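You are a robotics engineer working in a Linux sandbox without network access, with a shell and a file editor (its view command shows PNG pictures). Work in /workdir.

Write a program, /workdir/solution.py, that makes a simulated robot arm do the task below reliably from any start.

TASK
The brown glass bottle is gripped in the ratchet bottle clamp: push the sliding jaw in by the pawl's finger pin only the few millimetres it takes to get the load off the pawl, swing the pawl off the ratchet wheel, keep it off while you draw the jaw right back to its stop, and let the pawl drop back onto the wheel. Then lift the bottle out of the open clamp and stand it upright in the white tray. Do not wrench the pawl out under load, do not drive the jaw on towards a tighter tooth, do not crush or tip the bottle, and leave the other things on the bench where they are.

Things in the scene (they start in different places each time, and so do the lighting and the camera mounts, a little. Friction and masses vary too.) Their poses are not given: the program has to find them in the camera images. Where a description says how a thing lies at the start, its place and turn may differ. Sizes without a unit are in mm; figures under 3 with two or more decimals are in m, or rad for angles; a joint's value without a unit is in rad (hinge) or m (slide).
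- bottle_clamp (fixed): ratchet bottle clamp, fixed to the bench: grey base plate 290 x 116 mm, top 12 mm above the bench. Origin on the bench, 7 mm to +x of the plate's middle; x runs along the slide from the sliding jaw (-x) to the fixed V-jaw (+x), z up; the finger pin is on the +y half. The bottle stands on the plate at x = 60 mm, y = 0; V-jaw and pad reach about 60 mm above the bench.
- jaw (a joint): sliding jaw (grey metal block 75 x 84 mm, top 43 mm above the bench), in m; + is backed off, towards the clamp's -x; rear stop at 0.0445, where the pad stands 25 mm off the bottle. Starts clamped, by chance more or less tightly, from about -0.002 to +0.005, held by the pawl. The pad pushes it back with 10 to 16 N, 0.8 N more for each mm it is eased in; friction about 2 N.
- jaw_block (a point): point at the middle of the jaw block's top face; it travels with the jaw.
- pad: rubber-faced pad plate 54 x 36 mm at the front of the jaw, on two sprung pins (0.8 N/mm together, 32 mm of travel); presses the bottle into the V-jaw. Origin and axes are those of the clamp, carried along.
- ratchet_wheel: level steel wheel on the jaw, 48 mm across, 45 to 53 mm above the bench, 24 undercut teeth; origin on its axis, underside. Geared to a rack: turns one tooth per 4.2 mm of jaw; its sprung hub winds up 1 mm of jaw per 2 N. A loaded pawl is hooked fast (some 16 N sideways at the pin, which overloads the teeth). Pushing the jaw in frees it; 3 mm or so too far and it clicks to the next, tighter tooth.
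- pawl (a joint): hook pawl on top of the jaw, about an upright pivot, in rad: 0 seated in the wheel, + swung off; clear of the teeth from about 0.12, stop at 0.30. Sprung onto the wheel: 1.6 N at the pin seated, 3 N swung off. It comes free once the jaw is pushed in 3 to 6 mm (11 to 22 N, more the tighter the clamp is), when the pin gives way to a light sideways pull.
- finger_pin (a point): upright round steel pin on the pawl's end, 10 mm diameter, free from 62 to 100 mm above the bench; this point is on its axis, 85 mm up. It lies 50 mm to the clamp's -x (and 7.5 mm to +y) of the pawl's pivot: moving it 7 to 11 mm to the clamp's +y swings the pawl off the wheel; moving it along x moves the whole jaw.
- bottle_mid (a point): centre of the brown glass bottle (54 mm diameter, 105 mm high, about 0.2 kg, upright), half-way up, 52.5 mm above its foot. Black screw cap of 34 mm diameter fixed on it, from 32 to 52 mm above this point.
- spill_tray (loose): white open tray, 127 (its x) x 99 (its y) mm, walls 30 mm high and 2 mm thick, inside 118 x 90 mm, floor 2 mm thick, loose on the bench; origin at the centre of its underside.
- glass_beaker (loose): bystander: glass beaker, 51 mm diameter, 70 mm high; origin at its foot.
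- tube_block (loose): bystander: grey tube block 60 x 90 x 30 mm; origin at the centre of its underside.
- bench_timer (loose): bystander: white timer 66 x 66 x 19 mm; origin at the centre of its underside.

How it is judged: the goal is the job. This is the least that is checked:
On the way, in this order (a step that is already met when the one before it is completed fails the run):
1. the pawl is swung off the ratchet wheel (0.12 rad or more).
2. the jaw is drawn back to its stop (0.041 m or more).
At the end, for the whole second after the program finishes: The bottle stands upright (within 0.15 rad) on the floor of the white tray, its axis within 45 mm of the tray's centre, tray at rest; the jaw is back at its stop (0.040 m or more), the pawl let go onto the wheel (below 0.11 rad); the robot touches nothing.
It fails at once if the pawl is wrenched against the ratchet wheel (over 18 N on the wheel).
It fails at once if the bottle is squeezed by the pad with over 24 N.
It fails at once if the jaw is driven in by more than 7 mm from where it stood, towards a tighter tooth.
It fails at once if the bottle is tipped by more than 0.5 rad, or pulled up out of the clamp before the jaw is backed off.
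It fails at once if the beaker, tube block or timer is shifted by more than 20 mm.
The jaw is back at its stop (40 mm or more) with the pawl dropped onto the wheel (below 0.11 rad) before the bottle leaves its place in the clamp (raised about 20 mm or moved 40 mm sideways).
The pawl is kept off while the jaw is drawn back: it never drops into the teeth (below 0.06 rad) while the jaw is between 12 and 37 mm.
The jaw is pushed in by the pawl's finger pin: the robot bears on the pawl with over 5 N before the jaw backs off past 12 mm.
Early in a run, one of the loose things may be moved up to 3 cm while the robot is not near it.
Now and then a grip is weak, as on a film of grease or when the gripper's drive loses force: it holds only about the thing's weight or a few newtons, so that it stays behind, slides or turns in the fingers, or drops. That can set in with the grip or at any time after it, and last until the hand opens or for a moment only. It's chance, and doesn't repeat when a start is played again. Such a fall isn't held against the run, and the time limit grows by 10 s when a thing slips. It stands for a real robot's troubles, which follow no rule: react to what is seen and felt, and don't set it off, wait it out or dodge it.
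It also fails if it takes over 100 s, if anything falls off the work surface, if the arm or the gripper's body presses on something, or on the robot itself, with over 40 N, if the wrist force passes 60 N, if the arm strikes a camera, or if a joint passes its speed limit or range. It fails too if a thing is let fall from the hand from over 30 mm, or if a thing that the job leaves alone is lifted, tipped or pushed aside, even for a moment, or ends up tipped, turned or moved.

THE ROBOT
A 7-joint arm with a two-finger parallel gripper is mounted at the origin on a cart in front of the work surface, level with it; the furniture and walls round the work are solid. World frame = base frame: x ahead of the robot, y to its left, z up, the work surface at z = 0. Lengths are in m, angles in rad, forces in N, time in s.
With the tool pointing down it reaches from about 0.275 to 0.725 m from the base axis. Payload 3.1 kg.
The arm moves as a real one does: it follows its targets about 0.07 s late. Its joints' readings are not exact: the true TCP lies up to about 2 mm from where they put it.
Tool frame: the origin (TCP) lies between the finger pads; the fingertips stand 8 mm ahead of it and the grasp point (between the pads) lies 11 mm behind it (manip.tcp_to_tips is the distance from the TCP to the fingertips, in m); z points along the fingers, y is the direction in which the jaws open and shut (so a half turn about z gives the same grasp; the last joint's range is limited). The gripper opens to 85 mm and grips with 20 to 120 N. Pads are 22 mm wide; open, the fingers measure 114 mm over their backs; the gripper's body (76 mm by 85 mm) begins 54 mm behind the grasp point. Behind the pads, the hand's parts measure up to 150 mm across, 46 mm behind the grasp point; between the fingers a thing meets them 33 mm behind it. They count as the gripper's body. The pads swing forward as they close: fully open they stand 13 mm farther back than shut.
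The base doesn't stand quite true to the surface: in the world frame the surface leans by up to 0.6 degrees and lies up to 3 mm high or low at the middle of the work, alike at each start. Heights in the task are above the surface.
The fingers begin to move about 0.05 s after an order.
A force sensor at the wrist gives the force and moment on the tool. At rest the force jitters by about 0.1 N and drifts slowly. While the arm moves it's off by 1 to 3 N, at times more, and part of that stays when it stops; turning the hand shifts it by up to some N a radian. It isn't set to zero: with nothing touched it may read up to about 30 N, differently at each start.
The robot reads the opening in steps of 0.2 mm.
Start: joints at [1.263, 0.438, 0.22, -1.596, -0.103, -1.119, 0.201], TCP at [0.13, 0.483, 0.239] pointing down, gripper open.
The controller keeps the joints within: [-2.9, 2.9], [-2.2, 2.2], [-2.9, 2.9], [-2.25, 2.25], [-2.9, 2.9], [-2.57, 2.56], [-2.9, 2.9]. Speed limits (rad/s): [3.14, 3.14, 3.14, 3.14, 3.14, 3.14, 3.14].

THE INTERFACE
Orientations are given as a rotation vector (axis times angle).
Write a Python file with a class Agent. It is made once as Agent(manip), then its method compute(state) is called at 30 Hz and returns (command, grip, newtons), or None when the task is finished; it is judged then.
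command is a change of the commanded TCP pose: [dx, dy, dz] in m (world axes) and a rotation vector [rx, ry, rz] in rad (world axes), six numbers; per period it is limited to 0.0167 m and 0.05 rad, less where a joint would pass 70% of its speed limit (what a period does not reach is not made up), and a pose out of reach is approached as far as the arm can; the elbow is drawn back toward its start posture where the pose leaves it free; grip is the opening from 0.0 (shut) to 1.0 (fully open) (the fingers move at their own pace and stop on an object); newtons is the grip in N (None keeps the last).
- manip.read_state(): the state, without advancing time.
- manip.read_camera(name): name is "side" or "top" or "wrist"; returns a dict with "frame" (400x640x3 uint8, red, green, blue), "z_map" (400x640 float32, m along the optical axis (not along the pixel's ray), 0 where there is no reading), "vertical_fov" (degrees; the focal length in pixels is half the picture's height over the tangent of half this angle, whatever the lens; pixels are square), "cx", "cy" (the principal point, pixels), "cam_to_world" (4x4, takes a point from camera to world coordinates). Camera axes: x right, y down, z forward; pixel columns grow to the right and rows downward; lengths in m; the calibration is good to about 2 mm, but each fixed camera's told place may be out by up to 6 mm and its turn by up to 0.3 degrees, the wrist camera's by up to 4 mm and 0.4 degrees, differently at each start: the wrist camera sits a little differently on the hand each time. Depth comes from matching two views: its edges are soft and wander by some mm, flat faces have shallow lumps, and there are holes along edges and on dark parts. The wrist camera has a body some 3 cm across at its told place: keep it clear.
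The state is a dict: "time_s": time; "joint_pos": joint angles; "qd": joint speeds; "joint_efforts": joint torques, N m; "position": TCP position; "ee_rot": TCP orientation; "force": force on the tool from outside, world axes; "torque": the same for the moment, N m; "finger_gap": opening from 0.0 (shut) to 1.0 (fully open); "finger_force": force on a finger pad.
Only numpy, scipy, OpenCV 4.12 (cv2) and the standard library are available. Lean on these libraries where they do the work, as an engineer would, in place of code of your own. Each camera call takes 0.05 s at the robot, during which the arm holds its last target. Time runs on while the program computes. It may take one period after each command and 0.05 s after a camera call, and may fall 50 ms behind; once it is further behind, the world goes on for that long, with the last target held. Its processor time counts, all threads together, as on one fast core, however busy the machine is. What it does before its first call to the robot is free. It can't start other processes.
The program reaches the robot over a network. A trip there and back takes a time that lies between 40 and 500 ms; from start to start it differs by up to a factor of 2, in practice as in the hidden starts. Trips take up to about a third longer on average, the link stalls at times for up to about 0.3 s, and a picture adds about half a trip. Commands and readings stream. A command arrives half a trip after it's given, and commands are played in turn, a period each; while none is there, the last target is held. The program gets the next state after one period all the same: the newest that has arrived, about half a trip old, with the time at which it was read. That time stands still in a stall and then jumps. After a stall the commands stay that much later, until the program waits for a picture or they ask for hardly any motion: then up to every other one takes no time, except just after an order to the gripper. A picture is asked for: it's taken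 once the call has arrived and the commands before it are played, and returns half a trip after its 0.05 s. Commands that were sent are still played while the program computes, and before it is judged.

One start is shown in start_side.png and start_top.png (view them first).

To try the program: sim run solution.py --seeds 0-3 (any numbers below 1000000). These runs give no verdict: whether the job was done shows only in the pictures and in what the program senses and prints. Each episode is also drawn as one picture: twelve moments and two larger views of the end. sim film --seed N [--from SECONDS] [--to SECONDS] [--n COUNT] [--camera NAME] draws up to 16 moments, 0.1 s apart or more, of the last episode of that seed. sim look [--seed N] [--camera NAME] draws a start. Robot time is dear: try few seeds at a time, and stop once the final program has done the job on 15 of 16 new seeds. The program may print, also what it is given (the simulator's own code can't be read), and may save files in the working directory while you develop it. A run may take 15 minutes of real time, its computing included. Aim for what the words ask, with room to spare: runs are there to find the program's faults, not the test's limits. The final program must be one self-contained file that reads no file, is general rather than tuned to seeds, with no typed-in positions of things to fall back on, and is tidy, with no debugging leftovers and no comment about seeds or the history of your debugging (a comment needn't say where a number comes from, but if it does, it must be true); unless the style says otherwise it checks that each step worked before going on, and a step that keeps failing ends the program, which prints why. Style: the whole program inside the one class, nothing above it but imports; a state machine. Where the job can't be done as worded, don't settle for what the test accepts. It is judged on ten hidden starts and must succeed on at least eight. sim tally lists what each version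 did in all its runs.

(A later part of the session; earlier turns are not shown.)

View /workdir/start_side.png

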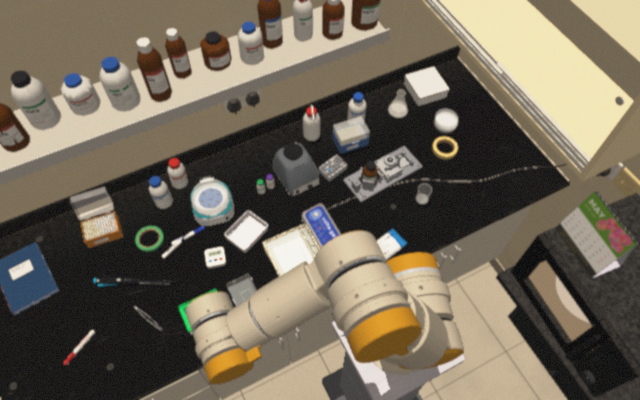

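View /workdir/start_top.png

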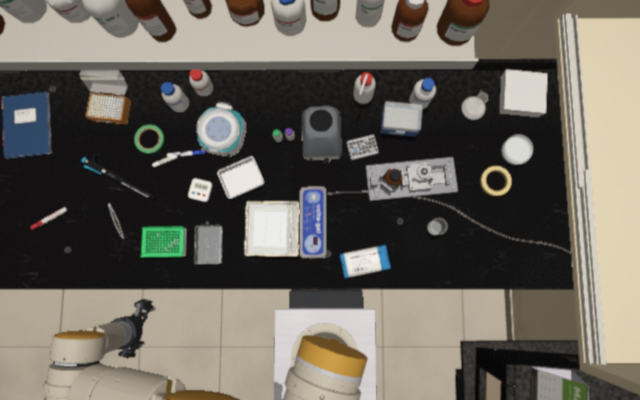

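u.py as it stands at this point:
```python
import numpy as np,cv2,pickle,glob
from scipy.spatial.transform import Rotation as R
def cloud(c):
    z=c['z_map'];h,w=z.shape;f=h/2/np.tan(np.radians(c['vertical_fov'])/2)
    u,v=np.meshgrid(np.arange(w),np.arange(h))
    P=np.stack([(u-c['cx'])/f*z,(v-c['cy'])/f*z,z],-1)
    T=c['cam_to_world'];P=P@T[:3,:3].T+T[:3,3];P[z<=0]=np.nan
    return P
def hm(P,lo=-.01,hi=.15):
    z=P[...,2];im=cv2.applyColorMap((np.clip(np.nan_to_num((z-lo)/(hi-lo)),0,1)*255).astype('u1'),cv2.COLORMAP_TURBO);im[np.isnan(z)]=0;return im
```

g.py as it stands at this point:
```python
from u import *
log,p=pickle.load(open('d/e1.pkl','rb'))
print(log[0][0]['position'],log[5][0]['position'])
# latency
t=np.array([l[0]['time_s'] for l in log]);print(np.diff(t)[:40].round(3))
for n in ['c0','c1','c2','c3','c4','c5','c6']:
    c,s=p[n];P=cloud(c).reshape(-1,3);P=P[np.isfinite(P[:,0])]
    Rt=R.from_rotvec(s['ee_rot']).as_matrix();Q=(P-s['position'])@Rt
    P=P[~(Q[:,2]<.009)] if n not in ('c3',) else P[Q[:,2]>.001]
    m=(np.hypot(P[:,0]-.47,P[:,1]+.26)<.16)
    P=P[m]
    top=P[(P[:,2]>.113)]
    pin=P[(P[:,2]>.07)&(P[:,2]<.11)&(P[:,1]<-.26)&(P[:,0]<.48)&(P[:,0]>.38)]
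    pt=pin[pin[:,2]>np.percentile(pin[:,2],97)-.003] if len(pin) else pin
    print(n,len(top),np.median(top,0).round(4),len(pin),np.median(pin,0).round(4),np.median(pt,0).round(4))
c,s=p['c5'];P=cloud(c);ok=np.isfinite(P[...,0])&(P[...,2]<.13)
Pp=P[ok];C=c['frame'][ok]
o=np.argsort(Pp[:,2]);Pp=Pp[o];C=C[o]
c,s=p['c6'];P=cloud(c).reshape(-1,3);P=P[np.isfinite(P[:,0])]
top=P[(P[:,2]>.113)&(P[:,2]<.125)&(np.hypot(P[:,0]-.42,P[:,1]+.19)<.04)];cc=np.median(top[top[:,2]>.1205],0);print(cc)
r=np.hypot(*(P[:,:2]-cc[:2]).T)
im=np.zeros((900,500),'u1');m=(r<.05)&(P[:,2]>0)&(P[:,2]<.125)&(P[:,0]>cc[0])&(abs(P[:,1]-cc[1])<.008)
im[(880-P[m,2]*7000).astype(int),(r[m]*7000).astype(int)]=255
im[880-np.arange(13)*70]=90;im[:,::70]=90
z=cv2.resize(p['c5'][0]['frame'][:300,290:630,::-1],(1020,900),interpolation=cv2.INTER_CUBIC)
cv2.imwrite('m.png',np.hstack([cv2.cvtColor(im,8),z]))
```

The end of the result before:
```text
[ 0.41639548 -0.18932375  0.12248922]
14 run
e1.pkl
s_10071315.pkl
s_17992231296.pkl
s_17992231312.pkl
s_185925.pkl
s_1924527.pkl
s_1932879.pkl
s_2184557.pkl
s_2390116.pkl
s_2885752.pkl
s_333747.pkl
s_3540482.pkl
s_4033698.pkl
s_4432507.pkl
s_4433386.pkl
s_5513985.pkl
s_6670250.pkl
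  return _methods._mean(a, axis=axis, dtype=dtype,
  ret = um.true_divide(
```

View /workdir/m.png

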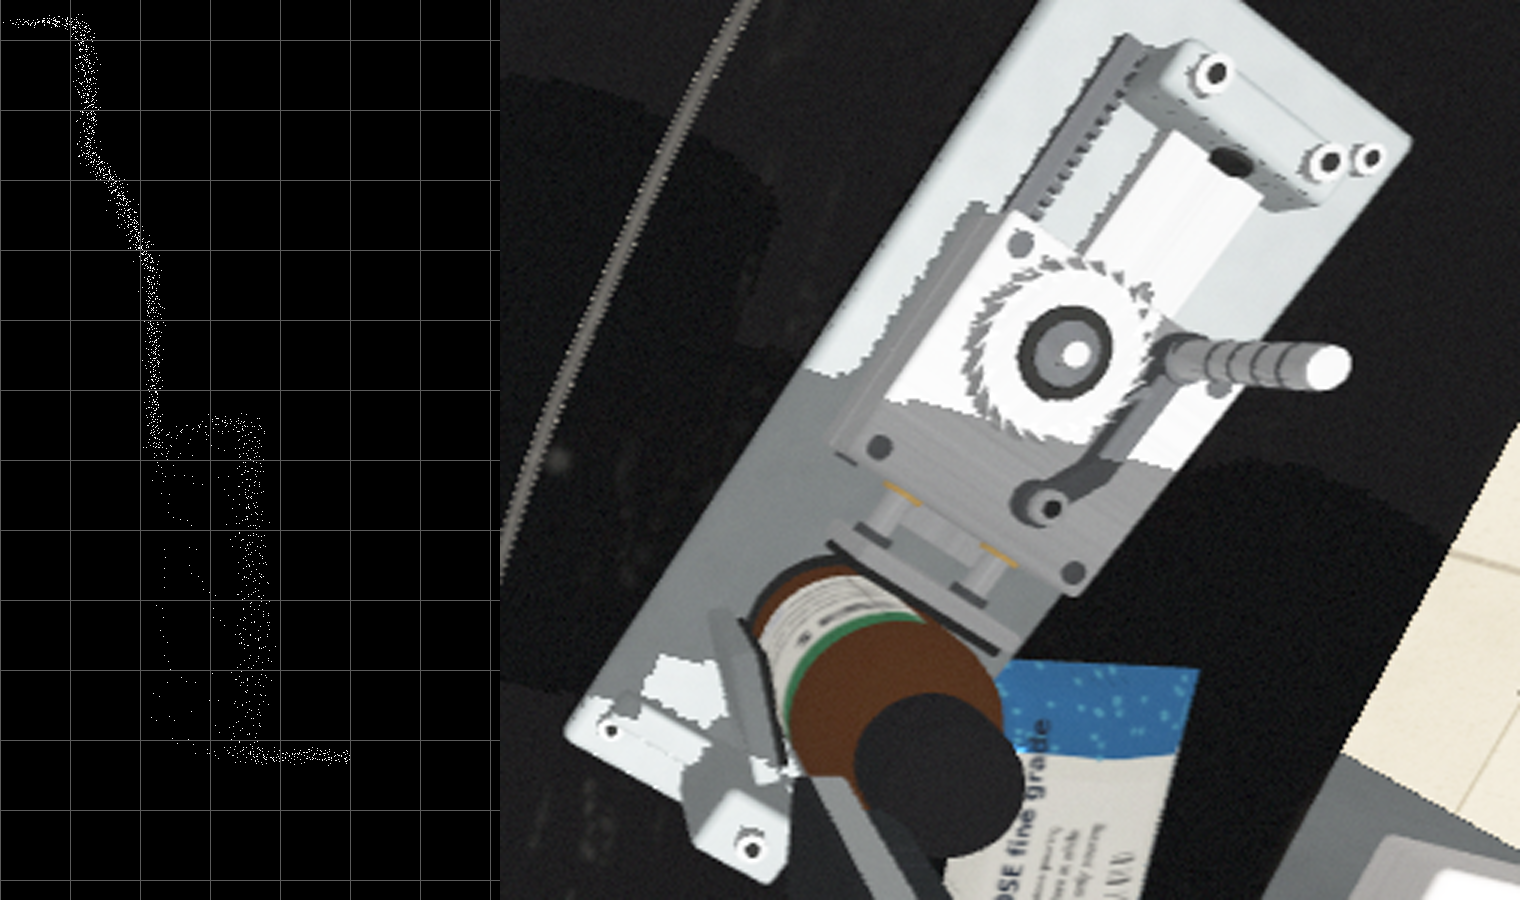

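```bash
cd /workdir; cat > g.py <<'E'
from u import *
ims=[]
for k,f in enumerate(sorted(glob.glob('d/s_*'))):
    d=pickle.load(open(f,'rb'));c=d['wrist'];s=d['st']
    P=cloud(c).reshape(-1,3);P=P[np.isfinite(P[:,0])]
    Rt=R.from_rotvec(s['ee_rot']).as_matrix();Q=(P-s['position'])@Rt*1000
    Q=Q[(Q[:,2]<15)&(Q[:,2]>-60)&(abs(Q[:,1])<75)&(abs(Q[:,0])<40)]
    out=[]
    for sg in(1,-1):
        q=Q[(Q[:,1]*sg>30)&(Q[:,1]*sg<62)&(Q[:,2]>-32)&(Q[:,2]<-12)]
        inner=q[(abs(q[:,0])<5)]
        yi=np.median(inner[:,1]); fr=q[(sg*(q[:,1]-yi)>2.5)&(sg*(q[:,1]-yi)<6)]
        a=Q[(abs(Q[:,1]-yi)<4)&(abs(Q[:,0])<12)]
        out+=[yi,np.median(fr[:,0]),np.percentile(a[:,2],97)]
    print(np.round(out,1),(Rt.T@(c['cam_to_world'][:3,3]-s['position'])*1000).round(1))
    if k<3:
        im=np.zeros((400,1500),'u1')
        def pl(a,b,x0,y0,m): im[np.clip((y0+b[m]*5).astype(int),0,399),np.clip((x0+a[m]*5).astype(int),0,1499)]=255
        pl(Q[:,1],Q[:,2],380,310,Q[:,0]<99);pl(Q[:,1],-Q[:,0],1130,200,Q[:,2]>-35);ims.append(im)
cv2.imwrite('m.png',np.vstack(ims))
E
python3 g.py
cat > t.py <<'E'
from u import *
import time
def ortho(P,vals,o,shape,cell):
    ij=np.floor((P[:,:2]-o)/cell).astype(int);ok=((ij>=0)&(ij<shape)).all(1)
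    k=np.ravel_multi_index(ij[ok].T,shape);n=np.bincount(k,minlength=np.prod(shape))
    return [(np.bincount(k,v[ok],np.prod(shape))/np.maximum(n,1)).reshape(shape).astype('f4') for v in vals]
def search(maps,model,half,yaws,o,cell):
    n=int(half/cell);g=np.stack(np.meshgrid(*[np.arange(-n,n+1)*cell]*2,indexing='ij'),-1);res=[]
    for a in yaws:
        x=g@[np.cos(a),np.sin(a)];y=g@[-np.sin(a),np.cos(a)]
        cost=0
        for m,(t,w) in zip(maps,model(x,y)):
            w=(w/w.sum()).astype('f4');t=t.astype('f4')
            cost=cost+cv2.filter2D(m*m,-1,w)-2*cv2.filter2D(m,-1,w*t)+(w*t*t).sum()
        i=np.unravel_index(cost.argmin(),cost.shape);res.append((cost[i],o+(np.array(i)+.5)*cell,a,cost))
    b=min(res,key=lambda r:r[0]);C=np.min([r[3] for r in res],0);i=((b[1]-o)/cell).astype(int);C[max(i[0]-14,0):i[0]+14,max(i[1]-14,0):i[1]+14]=9
    return b[:3],C.min()
def clamp(x,y):
    pl=(abs(x+.007)<.145)&(abs(y)<.058);near=(abs(x+.007)<.16)&(abs(y)<.073);r=np.hypot(x-.06,y)
    h=np.select([r<.017,r<.027,(abs(x+.04)<.0375)&(abs(y)<.042),pl],[.11,.08,.045,.015],0)
    return [(h/.04,near*1.),(pl*1.,(near&(r>.035))*1.)]
def tray(x,y):
    i=(abs(x)<.0635)&(abs(y)<.0495);near=(abs(x)<.08)&(abs(y)<.066)
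    return [(x*0+.005/.04,i*1.),(i*1.,near*1.)]
ims=[]
for f in sorted(glob.glob('d/s_*')):
    c=pickle.load(open(f,'rb'))['top'];t0=time.time();P=cloud(c);ok=np.isfinite(P[...,0])&(abs(P[...,2]-.08)<.12)
    g=c['frame'].min(2)[ok].astype(float);P=P[ok];o=np.array([.2,-.7]);cell=.005
    H,G=ortho(P,[P[:,2],g],o,(130,280),cell)
    w=np.percentile(G,98)
    a=search([H/.04,np.clip(G/w*2.5-.3,0,1)],clamp,.18,np.radians(np.arange(0,360,6)),o,cell)
    b=search([H/.04,np.clip(G/w*2-.4,0,1)],tray,.11,np.radians(np.arange(0,180,10)),o,cell)
    print(w,[(round(float(q[0][0]),2),round(float(q[1]),2),q[0][1].round(3),round(np.degrees(q[0][2]))) for q in(a,b)],round(time.time()-t0,2))
    im=cv2.cvtColor(G.astype('u1'),8)
    for q,s in((a,(58,23)),(b,(25,20))):
        p=(q[0][1]-o)/cell;cv2.polylines(im,[cv2.boxPoints(((p[1],p[0]),s,90-np.degrees(q[0][2]))).astype(int)],1,(0,0,255))
    ims.append(im[::-1,::-1])
cv2.imwrite('m2.png',cv2.resize(np.vstack([np.hstack(ims[i:i+4]) for i in range(0,16,4)]),None,fx=1.5,fy=1.5))
E
python3 t.py
```

View /workdir/m.png

View /workdir/m2.png

```text
[ 42.6  11.8  -5.7 -42.7  11.5  -5.6] [  74.2   10.9 -134.7]
[ 39.8  10.2 -11.2 -45.1   9.7 -11.4] [  74.2   10.9 -134.8]
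[ 43.8   9.3 -13.4 -41.5   8.9 -11.9] [  74.3   10.8 -134.8]
[ 41.2  10.1 -12.4 -44.3  10.4 -10.1] [  74.2   10.9 -134.8]
[ 39.2  11.5  -9.7 -46.6  11.6 -10.9] [  74.2   10.9 -134.8]
[ 43.5  13.9  -5.6 -42.1  14.2  -6.4] [  74.3   10.8 -134.9]
[ 44.8  11.  -11.1 -41.2  10.9 -10.9] [  74.3   10.8 -134.9]
[ 41.5  11.2 -10.4 -43.8  10.8 -10.4] [  74.1   10.9 -134.7]
[ 40.8   8.4  -9.4 -45.6   8.   -8. ] [  74.1   10.9 -134.7]
[ 43.2   8.1 -11.  -42.5   8.4  -9.8] [  74.3   10.8 -134.9]
[ 42.3  12.5 -11.3 -43.2  12.4 -11.2] [  74.3   10.8 -134.9]
[ 42.7  12.1 -10.9 -42.6  11.3 -11.4] [  74.3   10.8 -134.9]
[ 43.9  11.1 -12.2 -41.5  10.9 -12.6] [  74.3   10.9 -134.8]
[ 44.3  10.9 -11.  -41.4  10.9 -10.3] [  74.1   10.9 -134.7]
[ 43.7   9.6 -10.7 -41.8   9.4 -10.4] [  74.3   10.8 -134.9]
[ 44.    7.9  -9.9 -42.    7.7  -8. ] [  74.2   10.9 -134.8]
225.0 [(0.21, 0.52, array([ 0.512, -0.217]), 78), (0.17, 0.21, array([ 0.292, -0.122]), 90)] 0.91
216.0 [(0.17, 0.62, array([ 0.483, -0.282]), 108), (0.09, 0.12, array([0.578, 0.233]), 100)] 1.03
233.0 [(0.2, 0.55, array([ 0.398, -0.247]), 72), (0.08, 0.09, array([0.538, 0.322]), 160)] 0.99
223.5 [(0.16, 0.56, array([ 0.473, -0.188]), 102), (0.12, 0.14, array([0.588, 0.218]), 10)] 0.88
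223.5 [(0.19, 0.54, array([ 0.498, -0.192]), 72), (0.1, 0.11, array([0.598, 0.208]), 20)] 0.87
225.0 [(0.16, 0.61, array([ 0.508, -0.197]), 84), (0.09, 0.13, array([0.538, 0.328]), 80)] 0.79
230.33333 [(0.19, 0.58, array([ 0.518, -0.192]), 84), (0.09, 0.11, array([0.598, 0.202]), 120)] 0.84
223.0 [(0.18, 0.62, array([ 0.468, -0.267]), 84), (0.09, 0.13, array([0.608, 0.213]), 130)] 0.79
215.66667 [(0.16, 0.58, array([ 0.518, -0.242]), 78), (0.09, 0.09, array([0.578, 0.243]), 100)] 0.88
226.33333 [(0.24, 0.55, array([ 0.498, -0.327]), 78), (0.1, 0.12, array([0.568, 0.248]), 90)] 0.92
226.33333 [(0.15, 0.64, array([ 0.468, -0.182]), 78), (0.09, 0.14, array([0.602, 0.208]), 100)] 0.97
238.0 [(0.27, 0.58, array([ 0.538, -0.327]), 90), (0.07, 0.1, array([0.592, 0.168]), 140)] 0.84
224.0 [(0.31, 0.52, array([ 0.478, -0.227]), 84), (0.11, 0.12, array([0.353, 0.373]), 0)] 0.78
225.66667 [(0.16, 0.62, array([ 0.542, -0.297]), 90), (0.09, 0.14, array([0.578, 0.273]), 10)] 0.87
220.75 [(0.16, 0.62, array([ 0.508, -0.227]), 102), (0.08, 0.12, array([0.578, 0.258]), 110)] 0.87
222.0 [(0.18, 0.58, array([ 0.452, -0.222]), 72), (0.07, 0.12, array([0.588, 0.218]), 10)] 0.84
```

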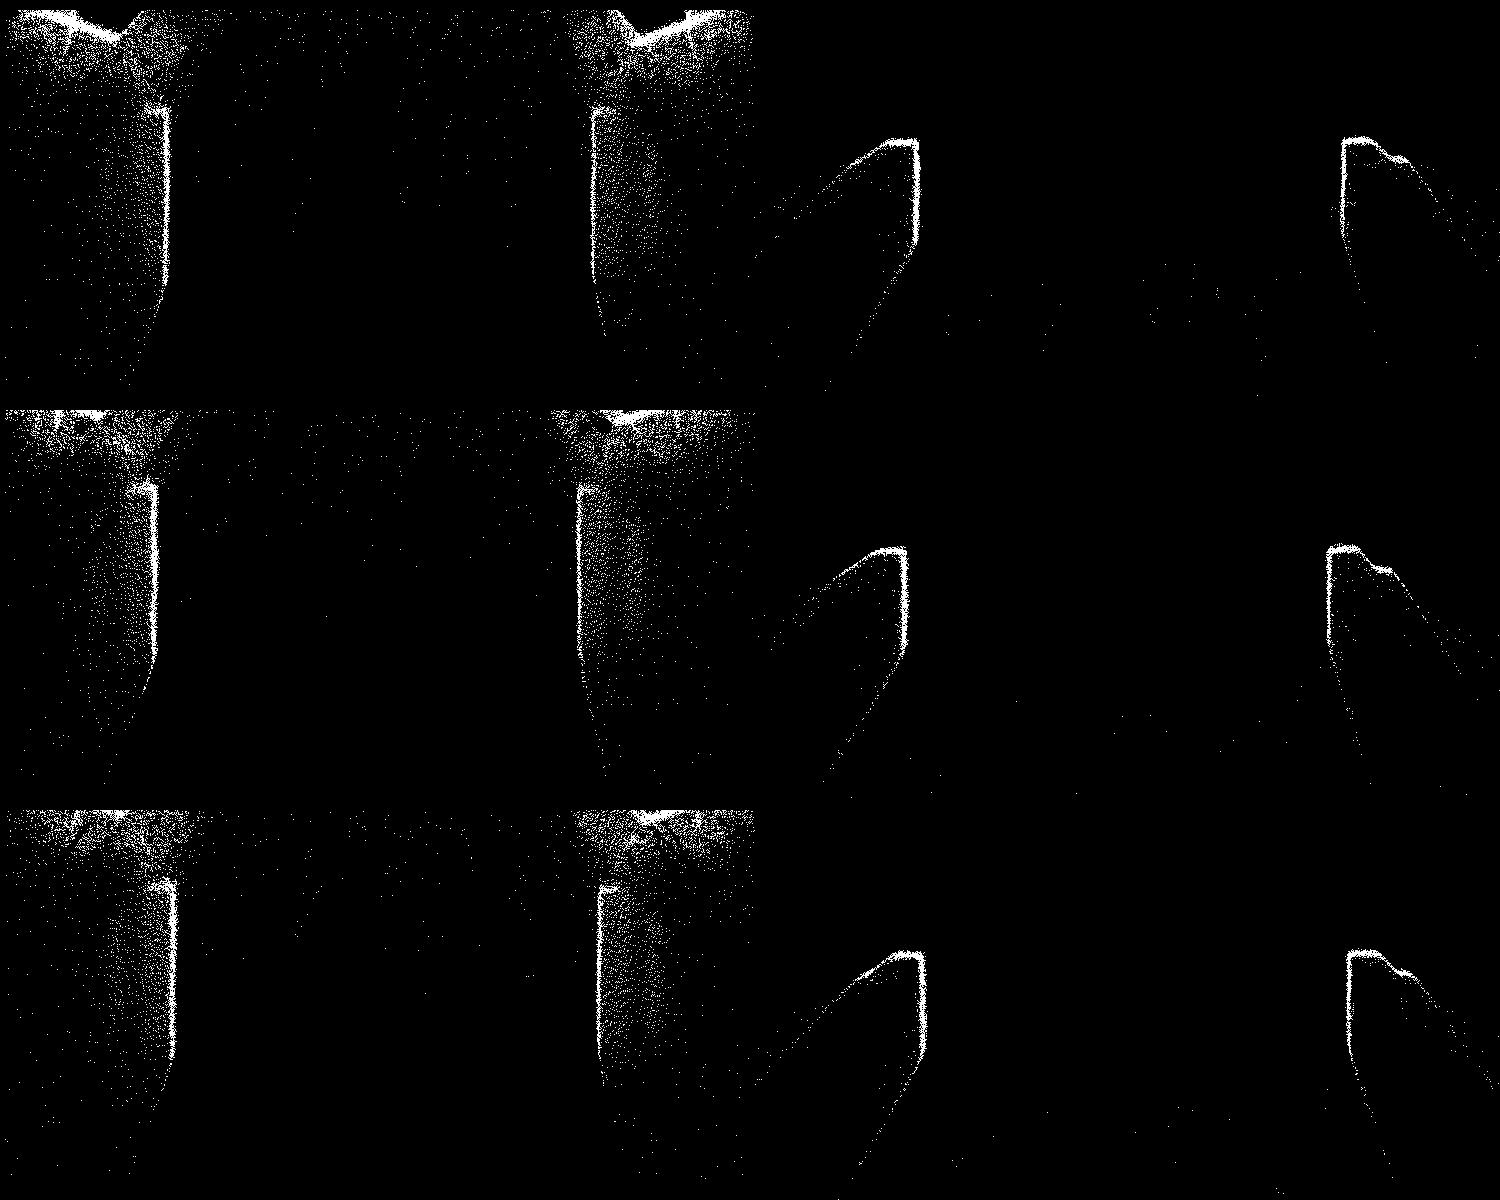

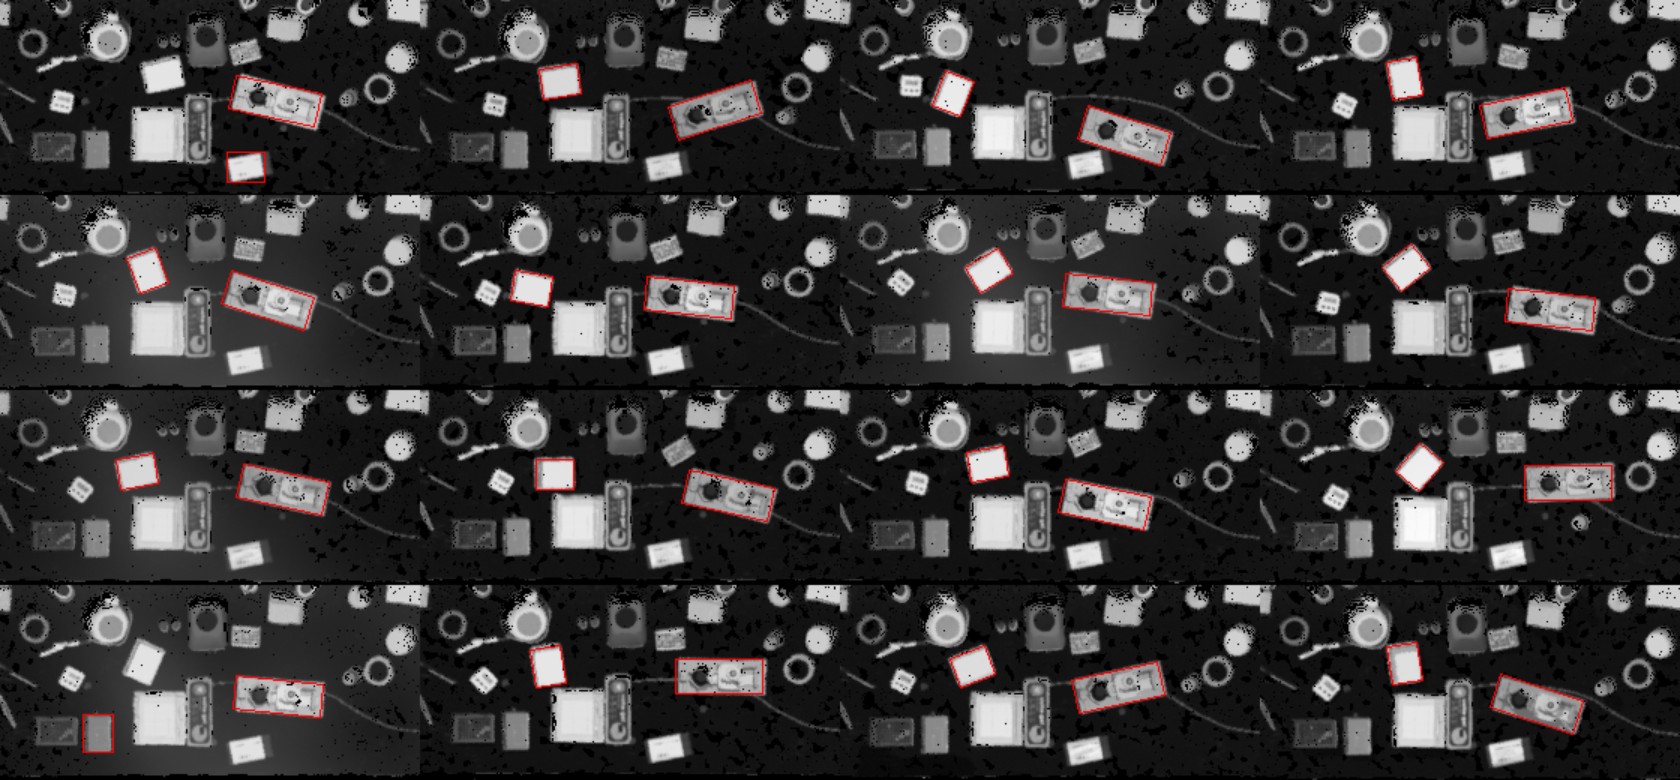

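```bash
cd /workdir; cat > base.py <<'E'
from collections import deque

import cv2
import numpy as np
from scipy.optimize import least_squares
from scipy.spatial.transform import Rotation


class Agent:
    RATE = 30.0
    UP = np.array([0.0, 0.0, 1.0])
    MAP_CORNER = np.array([0.2, -0.7])
    MAP_SHAPE = (130, 280)
    CELL = 0.005
    FULL_GAP = 0.085

    def __init__(self, manip):
        self.manip = manip
        self.history = deque(maxlen=60)
        self.gap = self.FULL_GAP
        self.newtons = 20.0
        self.mount_error = np.zeros(3)
        self.machine = self.run()

    def compute(self, state):
        self.state = state
        self.history.append(state)
        command = next(self.machine, None)
        if command is None:
            return None
        return command, self.gap / self.FULL_GAP, self.newtons

    # ---- motion
    @staticmethod
    def down(yaw):
        return Rotation.from_euler("xz", [np.pi, yaw])

    def mean(self, key, n=5):
        return np.mean([s[key] for s in list(self.history)[-n:]], axis=0)

    def step(self, shift=(0, 0, 0), turn=(0, 0, 0)):
        self.target = self.target + shift
        self.target_rot = Rotation.from_rotvec(turn) * self.target_rot
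        return np.r_[shift, turn].astype(float)

    def wait(self, seconds):
        for _ in range(round(seconds * self.RATE)):
            yield self.step()

    def glide(self, position, rot=None, speed=0.3, spin=0.9):
        shift = position - self.target
        turn = np.zeros(3) if rot is None else (rot * self.target_rot.inv()).as_rotvec()
        length = np.linalg.norm(shift)
        seconds = max(length / speed, np.linalg.norm(turn) / spin, 1.6 * length ** 0.5 * 1.2, 0.15)
        n = int(np.ceil(seconds * self.RATE))
        for share in np.diff((1 - np.cos(np.linspace(0, np.pi, n + 1))) / 2):
            yield self.step(shift * share, turn * share)

    def cloud(self, name, stride=1):
        picture = self.manip.read_camera(name)
        self.picture = picture
        z = picture["z_map"]
        focal = z.shape[0] / 2 / np.tan(np.radians(picture["vertical_fov"]) / 2)
        v, u = np.nonzero(z > 0)
        z = z[v, u].astype(float)
        local = np.c_[(u - picture["cx"]) * z / focal, (v - picture["cy"]) * z / focal, z]
        pose = picture["cam_to_world"]
        return local @ pose[:3, :3].T + pose[:3, 3], picture["frame"][v, u]
E
cat > g.py <<'E'
from u import *
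from scipy.optimize import least_squares
for k,f in enumerate(sorted(glob.glob('d/s_*'))):
    d=pickle.load(open(f,'rb'));c=d['wrist'];s=d['st']
    P=cloud(c).reshape(-1,3);P=P[np.isfinite(P[:,0])]
    Rt=R.from_rotvec(s['ee_rot']).as_matrix();Q=(P-s['position'])@Rt*1000
    out=[]
    for sg in(1,-1):
        q=Q[(abs(Q[:,1]*sg-45)<12)&(abs(Q[:,0])<20)&(Q[:,2]>-52)&(Q[:,2]<-15)]
        mid=q[q[:,2]>-32]
        yi=np.median(mid[abs(mid[:,0])<5,1]); dd=sg*(mid[:,1]-yi); xf=np.median(mid[(dd>2.5)&(dd<6),0])
        dd=sg*(q[:,1]-yi);l=q[(dd>1.2)&(dd<4)&(q[:,0]<xf-2)&(q[:,0]>xf-14)&(q[:,2]<-33)]
        out+=[yi,xf,np.median(l[:,2]),len(l)]
    b=P[(P[:,0]>.3)&(abs(P[:,2])<.012)]
    print(np.round(out,1),round(np.median(b[:,2])*1000,1),round(np.median(b[:,2])*1000+(out[2]+out[6])/2,1))
E
python3 g.py
```

```text
[ 42.6  11.8 -39.9  36.  -42.6  11.5 -40.2  91. ] -4.8 -44.9
[ 39.8  10.3 -44.1  35.  -45.1   9.7 -44.8 127. ] 0.8 -43.6
[ 43.8   9.3 -44.1  59.  -41.5   8.9 -45.   88. ] -1.6 -46.2
[ 41.2  10.1 -44.1  29.  -44.3  10.4 -43.9 120. ] 0.5 -43.5
[ 39.2  11.5 -44.8  26.  -46.6  11.6 -45.5 129. ] -1.4 -46.6
[ 43.5  13.9 -41.3  53.  -42.1  14.2 -41.2  63. ] -3.6 -44.8
[ 44.8  11.  -45.   36.  -41.2  10.9 -45.1 107. ] 0.8 -44.3
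[ 41.4  11.2 -43.9  35.  -43.8  10.8 -44.1  93. ] 0.3 -43.7
[ 40.7   8.4 -40.2  15.  -45.5   8.1 -41.3  94. ] -5.7 -46.4
[ 43.2   8.1 -43.1  32.  -42.5   8.4 -42.9 100. ] -0.5 -43.5
[ 42.3  12.5 -45.3  60.  -43.1  12.5 -45.7  91. ] -0.4 -46.0
[ 42.6  12.1 -45.1  33.  -42.6  11.4 -45.8 106. ] 0.9 -44.6
[ 43.9  11.1 -46.   39.  -41.5  10.9 -46.5  92. ] 1.0 -45.2
[ 44.3  10.8 -43.9  51.  -41.4  11.  -44.3 113. ] -0.5 -44.5
[ 43.7   9.5 -43.6  36.  -41.7   9.5 -44.3 109. ] -2.1 -46.0
[ 44.    7.9 -41.9  25.  -42.    7.7 -41.5  77. ] -1.6 -43.3
```

```bash
cd /workdir; cat > perc.py <<'E'

    def wrist_cloud(self):
        points, colours = self.cloud("wrist")
        state = self.manip.read_state()
        tool = Rotation.from_rotvec(state["ee_rot"]).as_matrix()
        points = points - tool @ self.mount_error
        return points, colours, (points - state["position"]) @ tool

    def calibrate_mount(self):
        _, _, local = self.wrist_cloud()
        errors = []
        for side in (1, -1):
            x, y, z = local[(abs(local[:, 1] * side - 0.045) < 0.012) & (abs(local[:, 0]) < 0.02)
                            & (abs(local[:, 2] + 0.034) < 0.019)].T
            low = z > -0.032
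            face = np.median(y[low & (abs(x) < 0.005)])
            behind = side * (y - face)
            edge = np.median(x[low & (abs(behind - 0.004) < 0.002)])
            ledge = np.median(z[~low & (abs(behind - 0.0026) < 0.0014) & (abs(edge - x - 0.008) < 0.006)])
            errors.append([edge - 0.011, face, ledge + 0.043])
        return np.mean(errors, axis=0)

    def top_maps(self):
        points, colours = self.cloud("top")
        cells = np.floor((points[:, :2] - self.MAP_CORNER) / self.CELL).astype(int)
        keep = ((cells >= 0) & (cells < self.MAP_SHAPE)).all(axis=1) & (abs(points[:, 2] - 0.08) < 0.12)
        index = np.ravel_multi_index(cells[keep].T, self.MAP_SHAPE)
        size = np.prod(self.MAP_SHAPE)
        count = np.maximum(np.bincount(index, minlength=size), 1)
        white = colours[keep].min(axis=1)
        return [(np.bincount(index, values, size) / count).reshape(self.MAP_SHAPE).astype(np.float32)
                for values in (points[keep, 2], white / np.percentile(white, 98))]

    def match(self, maps, model, reach, yaws):
        offsets = np.arange(-round(reach / self.CELL), round(reach / self.CELL) + 1) * self.CELL
        gx, gy = np.meshgrid(offsets, offsets, indexing="ij")
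        costs = np.zeros((len(yaws),) + self.MAP_SHAPE, np.float32)
        for cost, yaw in zip(costs, yaws):
            c, s = np.cos(yaw), np.sin(yaw)
            for image, (template, mask) in zip(maps, model(c * gx + s * gy, c * gy - s * gx)):
                padded = np.pad(image, len(offsets) // 2)
                cost += cv2.matchTemplate(padded, template.astype(np.float32), cv2.TM_SQDIFF,
                                          mask=mask.astype(np.float32)) / mask.sum()
        best, turn = costs.min(axis=0), costs.argmin(axis=0)
        found = []
        for _ in range(3):
            i, j = np.unravel_index(best.argmin(), best.shape)
            found.append((self.MAP_CORNER + (np.array([i, j]) + 0.5) * self.CELL, yaws[turn[i, j]], best[i, j]))
            cv2.circle(best, (int(j), int(i)), 16, np.inf, -1)
        return found

    def spot_clamp(self, height, white):
        def model(x, y):
            plate = (abs(x + 0.007) < 0.145) & (abs(y) < 0.058)
            near = (abs(x + 0.007) < 0.16) & (abs(y) < 0.073)
            radius = np.hypot(x - 0.06, y)
            jaw = (abs(x + 0.04) < 0.0375) & (abs(y) < 0.042)
            relief = np.select([radius < 0.017, radius < 0.027, jaw, plate], [0.11, 0.08, 0.045, 0.015])
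            return (relief / 0.04, near), (plate, near & (radius > 0.035))
        return self.match([height / 0.04, np.clip(2.5 * white - 0.3, 0, 1)], model, 0.17,
                          np.radians(np.arange(0, 360, 8)))[0]

    def spot_trays(self, height, white):
        def model(x, y):
            inside = (abs(x) < 0.0635) & (abs(y) < 0.0495)
            return (0 * x, inside), (inside, (abs(x) < 0.08) & (abs(y) < 0.066))
        return self.match([np.clip((height - 0.02) / 0.03, 0, 1), np.clip(4 * white - 2.2, 0, 1)], model, 0.1,
                          np.radians(np.arange(0, 180, 12)))

    @staticmethod
    def flat(yaw):
        return Rotation.from_euler("z", yaw).as_matrix()

    @staticmethod
    def bench_plane(points, centre):
        near = points[(np.linalg.norm(points[:, :2] - centre, axis=1) < 0.22) & (abs(points[:, 2]) < 0.015)][::10]
        basis = np.c_[near[:, :2], np.ones(len(near))]
        return least_squares(lambda p: basis @ p - near[:, 2], [0, 0, np.percentile(near[:, 2], 35)],
                             jac=lambda p: basis, loss="cauchy", f_scale=0.001).x

    def fit_plate(self, points, centre, yaw):
        plane = self.bench_plane(points, centre)
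        height = points[:, 2] - points[:, :2] @ plane[:2] - plane[2]
        pose = np.r_[centre, yaw]

        def outside(pose, xy):
            local = (xy - pose[:2]) @ self.flat(pose[2])[:2, :2]
            return np.maximum(abs(local[:, 0] + 0.007) - 0.145, abs(local[:, 1]) - 0.058)

        for soft in (0.006, 0.003, 0.001):
            rim = np.flatnonzero((abs(outside(pose, points[:, :2])) < 5 * soft) & (abs(height - 0.006) < 0.01))
            rim = rim[::len(rim) // 4000 + 1]
            level = np.clip((height[rim] - 0.006) / 0.004, -1, 1)
            fit = least_squares(lambda p: np.tanh(outside(p, points[rim, :2]) / soft) + level, pose,
                                x_scale=[1, 1, 8], loss="soft_l1", f_scale=0.5)
            pose = fit.x
        return pose, plane, np.mean(abs(fit.fun) < 1)

    def fit_pin(self, local, guess, window):
        shaft = local[(abs(local[:, 2] - 0.088) < 0.016) & (abs(local[:, :2] - guess) < window).all(axis=1)]
        top = shaft[shaft[:, 2] > 0.096]
        if len(top) < 20:
            return None
        centre = np.median(top[:, :2], axis=0)
        side = shaft[(shaft[:, 2] < 0.095) & (np.linalg.norm(shaft[:, :2] - centre, axis=1) < 0.008), :2]
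        f=least_squares(lambda p: np.linalg.norm(side - p, axis=1) - 0.005, centre, loss="cauchy", f_scale=0.0005).x
        print('pin',len(top),centre*1000,len(side),f*1000,np.median(top[:,2]))
        return f
E
cat > probe.py <<'E'

    def settle(self):
        yield from self.wait(.8)
    def reach(self,p,rot=None,**k):
        yield from self.glide(p+self.bias,rot and self.rb*rot,**k)
        yield from self.settle()
        e=p-self.mean('position');er=rot*Rotation.from_rotvec(self.state['ee_rot']).inv()
        print('err',e*1000,er.as_rotvec())
        self.bias=self.bias+e;self.rb=er*self.rb
        yield from self.glide(p+self.bias,self.rb*rot)
        yield from self.settle()
        print('err2',(p-self.mean('position'))*1000,(rot*Rotation.from_rotvec(self.state['ee_rot']).inv()).as_rotvec())
    def rep(self,n):
        print(n,round(self.state['time_s'],2),'cmd',(self.target-self.t0)@self.A*1000,'pos',(self.mean('position')-self.p0)@self.A*1000,'F',(self.mean('force')-self.f0)@self.A,'gap',round(self.state['finger_gap']*85,1),round(self.state['finger_force'],1))
    def run(self):
        import pickle
        np.set_printoptions(precision=3,suppress=True)
        pics=[]
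        self.target=self.state['position'];self.target_rot=Rotation.from_rotvec(self.state['ee_rot']);self.bias=np.zeros(3);self.rb=Rotation.identity()
        self.mount_error=self.calibrate_mount();print(self.mount_error)
        maps=self.top_maps();c,yaw,cost=self.spot_clamp(*maps);print(c,yaw,cost,self.spot_trays(*maps))
        A=self.flat(yaw);o=np.r_[c,0]
        yield from self.glide(np.array([.45,.2,.24]),self.down(-.2))
        yield from self.reach(o+A@[0.01,0.01,.22],self.down(yaw-np.pi))
        P,C,L=self.wrist_cloud();P=P[L[:,2]>.012];pics.append(self.picture)
        pose,plane,q=self.fit_plate(P,c,yaw);print(pose,plane,q)
        yaw=pose[2];A=self.A=self.flat(yaw);o=np.r_[pose[:2],plane@np.r_[pose[:2],1]]
        L=(P-o)@A;cap=L[(abs(L[:,2]-.117)<.004)&(np.hypot(L[:,0]-.06,L[:,1])<.03)];print('cap',cap.mean(0))
        pin=self.fit_pin(L,[-.06,.03],[.06,.03])
        pickle.dump((L,),open('d/L.pkl','wb'))
        self.gap=.035
        r=self.down(yaw-np.pi)
        for z in (.125,.078):
            yield from self.reach(o+A@np.r_[pin,z],r)
            P,C,L=self.wrist_cloud();pics.append(self.picture)
            pin=self.fit_pin((P-o)@A,pin,[.012,.012])
        yield from self.reach(o+A@np.r_[pin,z],r)
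        self.t0=self.target;self.p0=self.mean('position');self.f0=self.mean('force')
        for g in (.014,.012,.011,.010,.009,.008,0):
            self.gap=g;yield from self.settle();self.rep('g')
        self.newtons=50;yield from self.settle();self.rep('50')
        self.wrist_cloud();pics.append(self.picture)
        for d in ([0,.3],[0,-.3],[1,0],[1,0],[1,0],[0,.3],[1,0],[.5,0],[.5,0],[.5,0]):
            yield from self.glide(self.target+A@np.r_[d,0]/1000);yield from self.settle();self.rep('m')
        self.wrist_cloud();pics.append(self.picture)
        pickle.dump((pics,),open('d/p.pkl','wb'))
E
cat base.py perc.py probe.py > ex2.py; sim run ex2.py --seeds 0;python3 -c "
from u import *
p,=pickle.load(open('d/p.pkl','rb'))
r=[np.hstack([c['frame'][...,::-1],hm(cloud(c),-.005,.13)]) for c in p]
cv2.imwrite('m.png',np.vstack(r[:4]))
"
```

View /workdir/m.png

```text
seed 0: ran (31.07 s, 0.47 s of it while the program computed)
  peaks (forces smoothed over 0.04 s; joint_speed as a share of its limit): {'wrist_N': 11.58, 'joint_speed': 0.24}
  printed:
    [-0.002  0.001 -0.002]
    [ 0.398 -0.247] 1.2566370614359172 0.19770573 [(array([0.538, 0.328]), np.float64(2.722713633111154), np.float32(0.049221113)), (array([ 0.297, -0.122]), np.float64(1.4660765716752369), np.float32(0.21391281)), (array([ 0.373, -0.352]), np.float64(0.0), np.float32(0.3003766))]
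    err [-0.813 -1.026 -3.826] [ 0.006 -0.005  0.   ]
    err2 [-0.295  0.226 -0.013] [ 0.     0.001 -0.   ]
    [ 0.397 -0.249  1.286] [ 0.01  -0.005 -0.002] 0.9941447093266416
    cap [0.06  0.002 0.116]
    pin 93 [-56.52   18.706] 37 [-55.991  18.75 ] 0.10011273834355942
    err [-0.318  0.106  0.18 ] [ 0.     0.001 -0.   ]
    err2 [ 0.037  0.12  -0.165] [0. 0. 0.]
    pin 204 [-59.144  19.411] 239 [-57.305  19.119] 0.09983875945654994
    err [ 0.529 -0.239  0.817] [-0.001 -0.002  0.   ]
    err2 [-0.533  0.371 -0.969] [ 0.001  0.002 -0.   ]
    pin 397 [-59.306  20.135] 511 [-57.223  19.788] 0.09993692725104986
    err [-0.614  0.411 -0.979] [ 0.001  0.002 -0.   ]
    err2 [ 0.053 -0.013 -0.185] [-0. -0.  0.]
    g 14.08 cmd [0. 0. 0.] pos [ 0.098  0.211 -0.595] F [0.088 0.297 0.08 ] gap 13.9 0.0
    g 14.88 cmd [0. 0. 0.] pos [ 0.04   0.107 -0.203] F [-0.169  0.253 -0.107] gap 11.9 0.0
    g 15.68 cmd [0. 0. 0.] pos [ 0.004 -0.082 -0.19 ] F [-0.26  -0.032 -0.213] gap 10.9 0.0
    g 16.48 cmd [0. 0. 0.] pos [-0.003  0.006 -0.188] F [-0.154  0.351 -0.031] gap 9.9 0.9
    g 17.28 cmd [0. 0. 0.] pos [-0.02  -0.027 -0.155] F [-0.298  0.497  0.929] gap 9.4 18.4
    g 18.08 cmd [0. 0. 0.] pos [-0.019 -0.015 -0.161] F [-0.71   0.258  1.401] gap 9.4 20.2
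    g 18.88 cmd [0. 0. 0.] pos [-0.015 -0.007 -0.166] F [-1.061  0.015  1.967] gap 9.4 20.3
    50 19.68 cmd [0. 0. 0.] pos [-0.047 -0.013 -0.128] F [-1.094  0.081  4.319] gap 8.4 56.7
    m 20.84 cmd [-0.   0.3  0. ] pos [-0.043  0.049 -0.158] F [-1.934 -1.432  5.86 ] gap 8.4 56.8
    m 21.81 cmd [0. 0. 0.] pos [-0.042  0.028 -0.162] F [-2.229 -0.718  6.393] gap 8.4 56.8
    m 22.77 cmd [ 1. -0.  0.] pos [ 0.03   0.121 -0.079] F [-3.474 -3.297  3.203] gap 8.4 56.6
    m 23.74 cmd [ 2. -0.  0.] pos [ 0.258  0.155 -0.053] F [-4.227 -3.787  2.168] gap 8.4 56.5
    m 24.71 cmd [ 3. -0.  0.] pos [ 0.992  0.136 -0.021] F [-6.214 -3.791  1.669] gap 8.4 56.5
    m 25.68 cmd [3.  0.3 0. ] pos [ 0.992  0.165 -0.071] F [-6.36  -4.019  3.921] gap 8.4 56.5
    m 26.64 cmd [4.  0.3 0. ] pos [1.805 0.177 0.028] F [-8.162 -3.875  1.813] gap 8.4 56.3
    m 27.61 cmd [4.5 0.3 0. ] pos [2.117 0.149 0.032] F [-8.812 -2.977  1.989] gap 8.4 56.3
    m 28.57 cmd [5.  0.3 0. ] pos [ 2.483  0.162 -0.02 ] F [-9.86  -2.796  4.729] gap 8.4 56.6
    m 29.54 cmd [5.5 0.3 0. ] pos [2.961 0.196 0.082] F [-10.97   -3.179   1.462] gap 8.4 56.3
seed 0 drawn, picture: /workdir/pics/film_18_0.png
1 run
```

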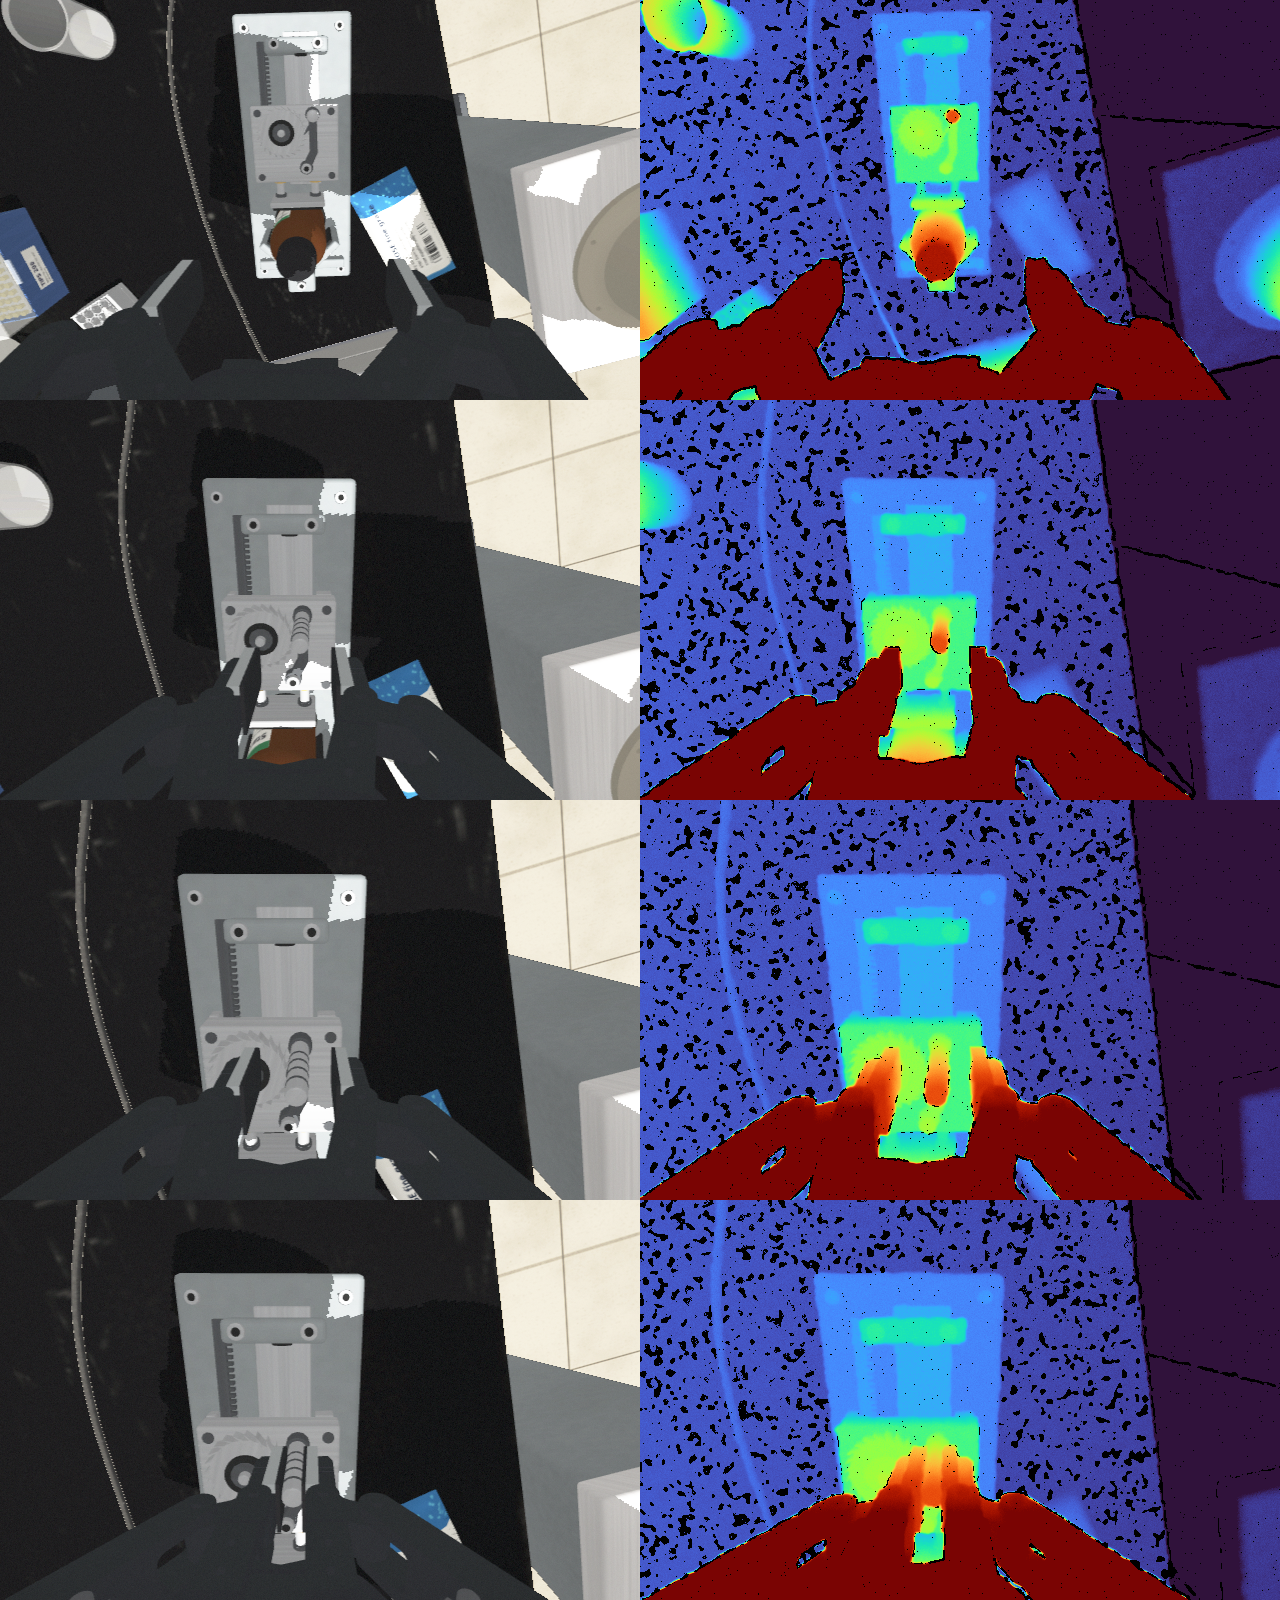

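```bash
cd /workdir; cat > g.py <<'E'
from u import *
import ex2
class M:
    def read_camera(s,n): return d[n]
    def read_state(s): return d['st']
for f in sorted(glob.glob('d/s_*')):
    d=pickle.load(open(f,'rb'));a=ex2.Agent(M());m=a.top_maps()
    print([(p.round(2),round(float(c),2)) for p,y,c in a.spot_trays(*m)])
log,p=pickle.load(open('d/e1.pkl','rb'))
pos=np.array([l[0]['position'] for l in log[:-1]]);cmd=np.cumsum([l[1][:3] for l in log[:-1]],0)+pos[0]
print([(k,round(np.abs(pos[k:200+k,:2]-cmd[:200,:2]).mean()*1000,1)) for k in range(3,14)])
L,=pickle.load(open('d/L.pkl','rb'));L=L*1000
for y in (-30,0,19,30):
    s=L[abs(L[:,1]-y)<2];print(y,[(x,round(np.median(s[abs(s[:,0]-x)<1.5,2]))) for x in range(-155,30,4) if (abs(s[:,0]-x)<1.5).any()])
E
python3 g.py
```

```text
[(array([0.6 , 0.16]), 0.05), (array([ 0.29, -0.12]), 0.19), (array([ 0.48, -0.32]), 0.2)]
[(array([0.58, 0.23]), 0.05), (array([ 0.29, -0.11]), 0.21), (array([ 0.51, -0.39]), 0.33)]
[(array([0.54, 0.33]), 0.05), (array([ 0.3 , -0.12]), 0.21), (array([0.36, 0.37]), 0.3)]
[(array([0.59, 0.22]), 0.04), (array([ 0.29, -0.13]), 0.2), (array([ 0.49, -0.29]), 0.24)]
[(array([0.6 , 0.21]), 0.06), (array([ 0.29, -0.12]), 0.19), (array([ 0.47, -0.3 ]), 0.28)]
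[(array([0.54, 0.33]), 0.06), (array([ 0.29, -0.12]), 0.2), (array([ 0.49, -0.3 ]), 0.25)]
[(array([0.6, 0.2]), 0.04), (array([ 0.3 , -0.12]), 0.21), (array([ 0.5 , -0.31]), 0.33)]
[(array([0.61, 0.21]), 0.06), (array([ 0.3 , -0.12]), 0.2), (array([ 0.45, -0.38]), 0.27)]
[(array([0.58, 0.24]), 0.04), (array([ 0.3 , -0.12]), 0.21), (array([ 0.5 , -0.35]), 0.31)]
[(array([0.57, 0.25]), 0.08), (array([ 0.31, -0.11]), 0.22), (array([0.52, 0.42]), 0.37)]
[(array([0.6 , 0.21]), 0.04), (array([ 0.29, -0.12]), 0.21), (array([ 0.44, -0.29]), 0.24)]
[(array([0.59, 0.17]), 0.05), (array([ 0.3 , -0.13]), 0.22), (array([0.35, 0.36]), 0.32)]
[(array([0.59, 0.22]), 0.04), (array([ 0.3 , -0.12]), 0.2), (array([ 0.47, -0.34]), 0.35)]
[(array([0.58, 0.27]), 0.05), (array([ 0.3 , -0.12]), 0.2), (array([ 0.54, -0.41]), 0.28)]
[(array([0.58, 0.26]), 0.03), (array([ 0.3 , -0.12]), 0.21), (array([ 0.54, -0.33]), 0.3)]
[(array([0.59, 0.22]), 0.07), (array([ 0.29, -0.12]), 0.22), (array([0.34, 0.36]), 0.36)]
[(3, np.float64(7.6)), (4, np.float64(4.8)), (5, np.float64(2.0)), (6, np.float64(1.7)), (7, np.float64(4.3)), (8, np.float64(7.0)), (9, np.float64(9.8)), (10, np.float64(12.5)), (11, np.float64(15.3)), (12, np.float64(18.0)), (13, np.float64(20.7))]
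-30 [(-155, 1), (-151, 11), (-147, 13), (-143, 12), (-139, 13), (-135, 13), (-131, 13), (-127, 14), (-123, 19), (-119, 18), (-115, 17), (-111, 17), (-107, 17), (-103, 18), (-99, 17), (-95, 18), (-91, 18), (-87, 17), (-83, 17), (-79, 18), (-75, 18), (-71, 17), (-67, 21), (-63, 44), (-59, 45), (-55, 45), (-51, 46), (-47, 53), (-43, 53), (-39, 53), (-35, 53), (-31, 50), (-27, 46), (-23, 45), (-19, 44), (-15, 44), (-11, 44), (-7, 44), (-3, 44), (1, 44), (5, 44), (9, 40), (13, 26), (17, 14), (21, 12), (25, 12), (29, 13)]
0 [(-155, 1), (-151, 7), (-147, 12), (-143, 12), (-139, 12), (-135, 12), (-131, 19), (-127, 26), (-123, 34), (-119, 34), (-115, 34), (-111, 22), (-107, 20), (-103, 20), (-99, 20), (-95, 20), (-91, 20), (-87, 20), (-83, 21), (-79, 20), (-75, 20), (-71, 20), (-67, 24), (-63, 44), (-59, 48), (-55, 53), (-51, 53), (-47, 54), (-43, 54), (-39, 55), (-35, 54), (-31, 53), (-27, 53), (-23, 52), (-19, 45), (-15, 44), (-11, 44), (-7, 44), (-3, 44), (1, 44), (5, 43), (9, 40), (13, 33), (17, 19), (21, 13), (25, 41), (29, 57)]
19 [(-155, 1), (-151, 9), (-147, 12), (-143, 12), (-139, 12), (-135, 13), (-131, 20), (-127, 28), (-123, 34), (-119, 36), (-115, 35), (-111, 24), (-107, 20), (-103, 20), (-99, 20), (-95, 20), (-91, 21), (-87, 20), (-83, 20), (-79, 19), (-75, 19), (-71, 20), (-67, 23), (-63, 49), (-59, 100), (-55, 100), (-51, 87), (-47, 54), (-43, 53), (-39, 53), (-35, 53), (-31, 53), (-27, 52), (-23, 52), (-19, 52), (-15, 47), (-11, 44), (-7, 44), (-3, 44), (1, 43), (5, 43), (9, 42), (13, 39), (17, 37), (21, 37), (25, 47), (29, 57)]
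30 [(-155, 2), (-151, 9), (-147, 12), (-143, 12), (-139, 12), (-135, 12), (-131, 13), (-127, 26), (-123, 34), (-119, 36), (-115, 34), (-111, 14), (-107, 11), (-103, 12), (-99, 12), (-95, 12), (-91, 12), (-87, 12), (-83, 12), (-79, 12), (-75, 12), (-71, 12), (-67, 13), (-63, 43), (-59, 43), (-55, 43), (-51, 43), (-47, 43), (-43, 44), (-39, 43), (-35, 43), (-31, 43), (-27, 43), (-23, 43), (-19, 43), (-15, 43), (-11, 43), (-7, 42), (-3, 43), (1, 43), (5, 43), (9, 37), (13, 25), (17, 17), (21, 12), (25, 12), (29, 13)]
```

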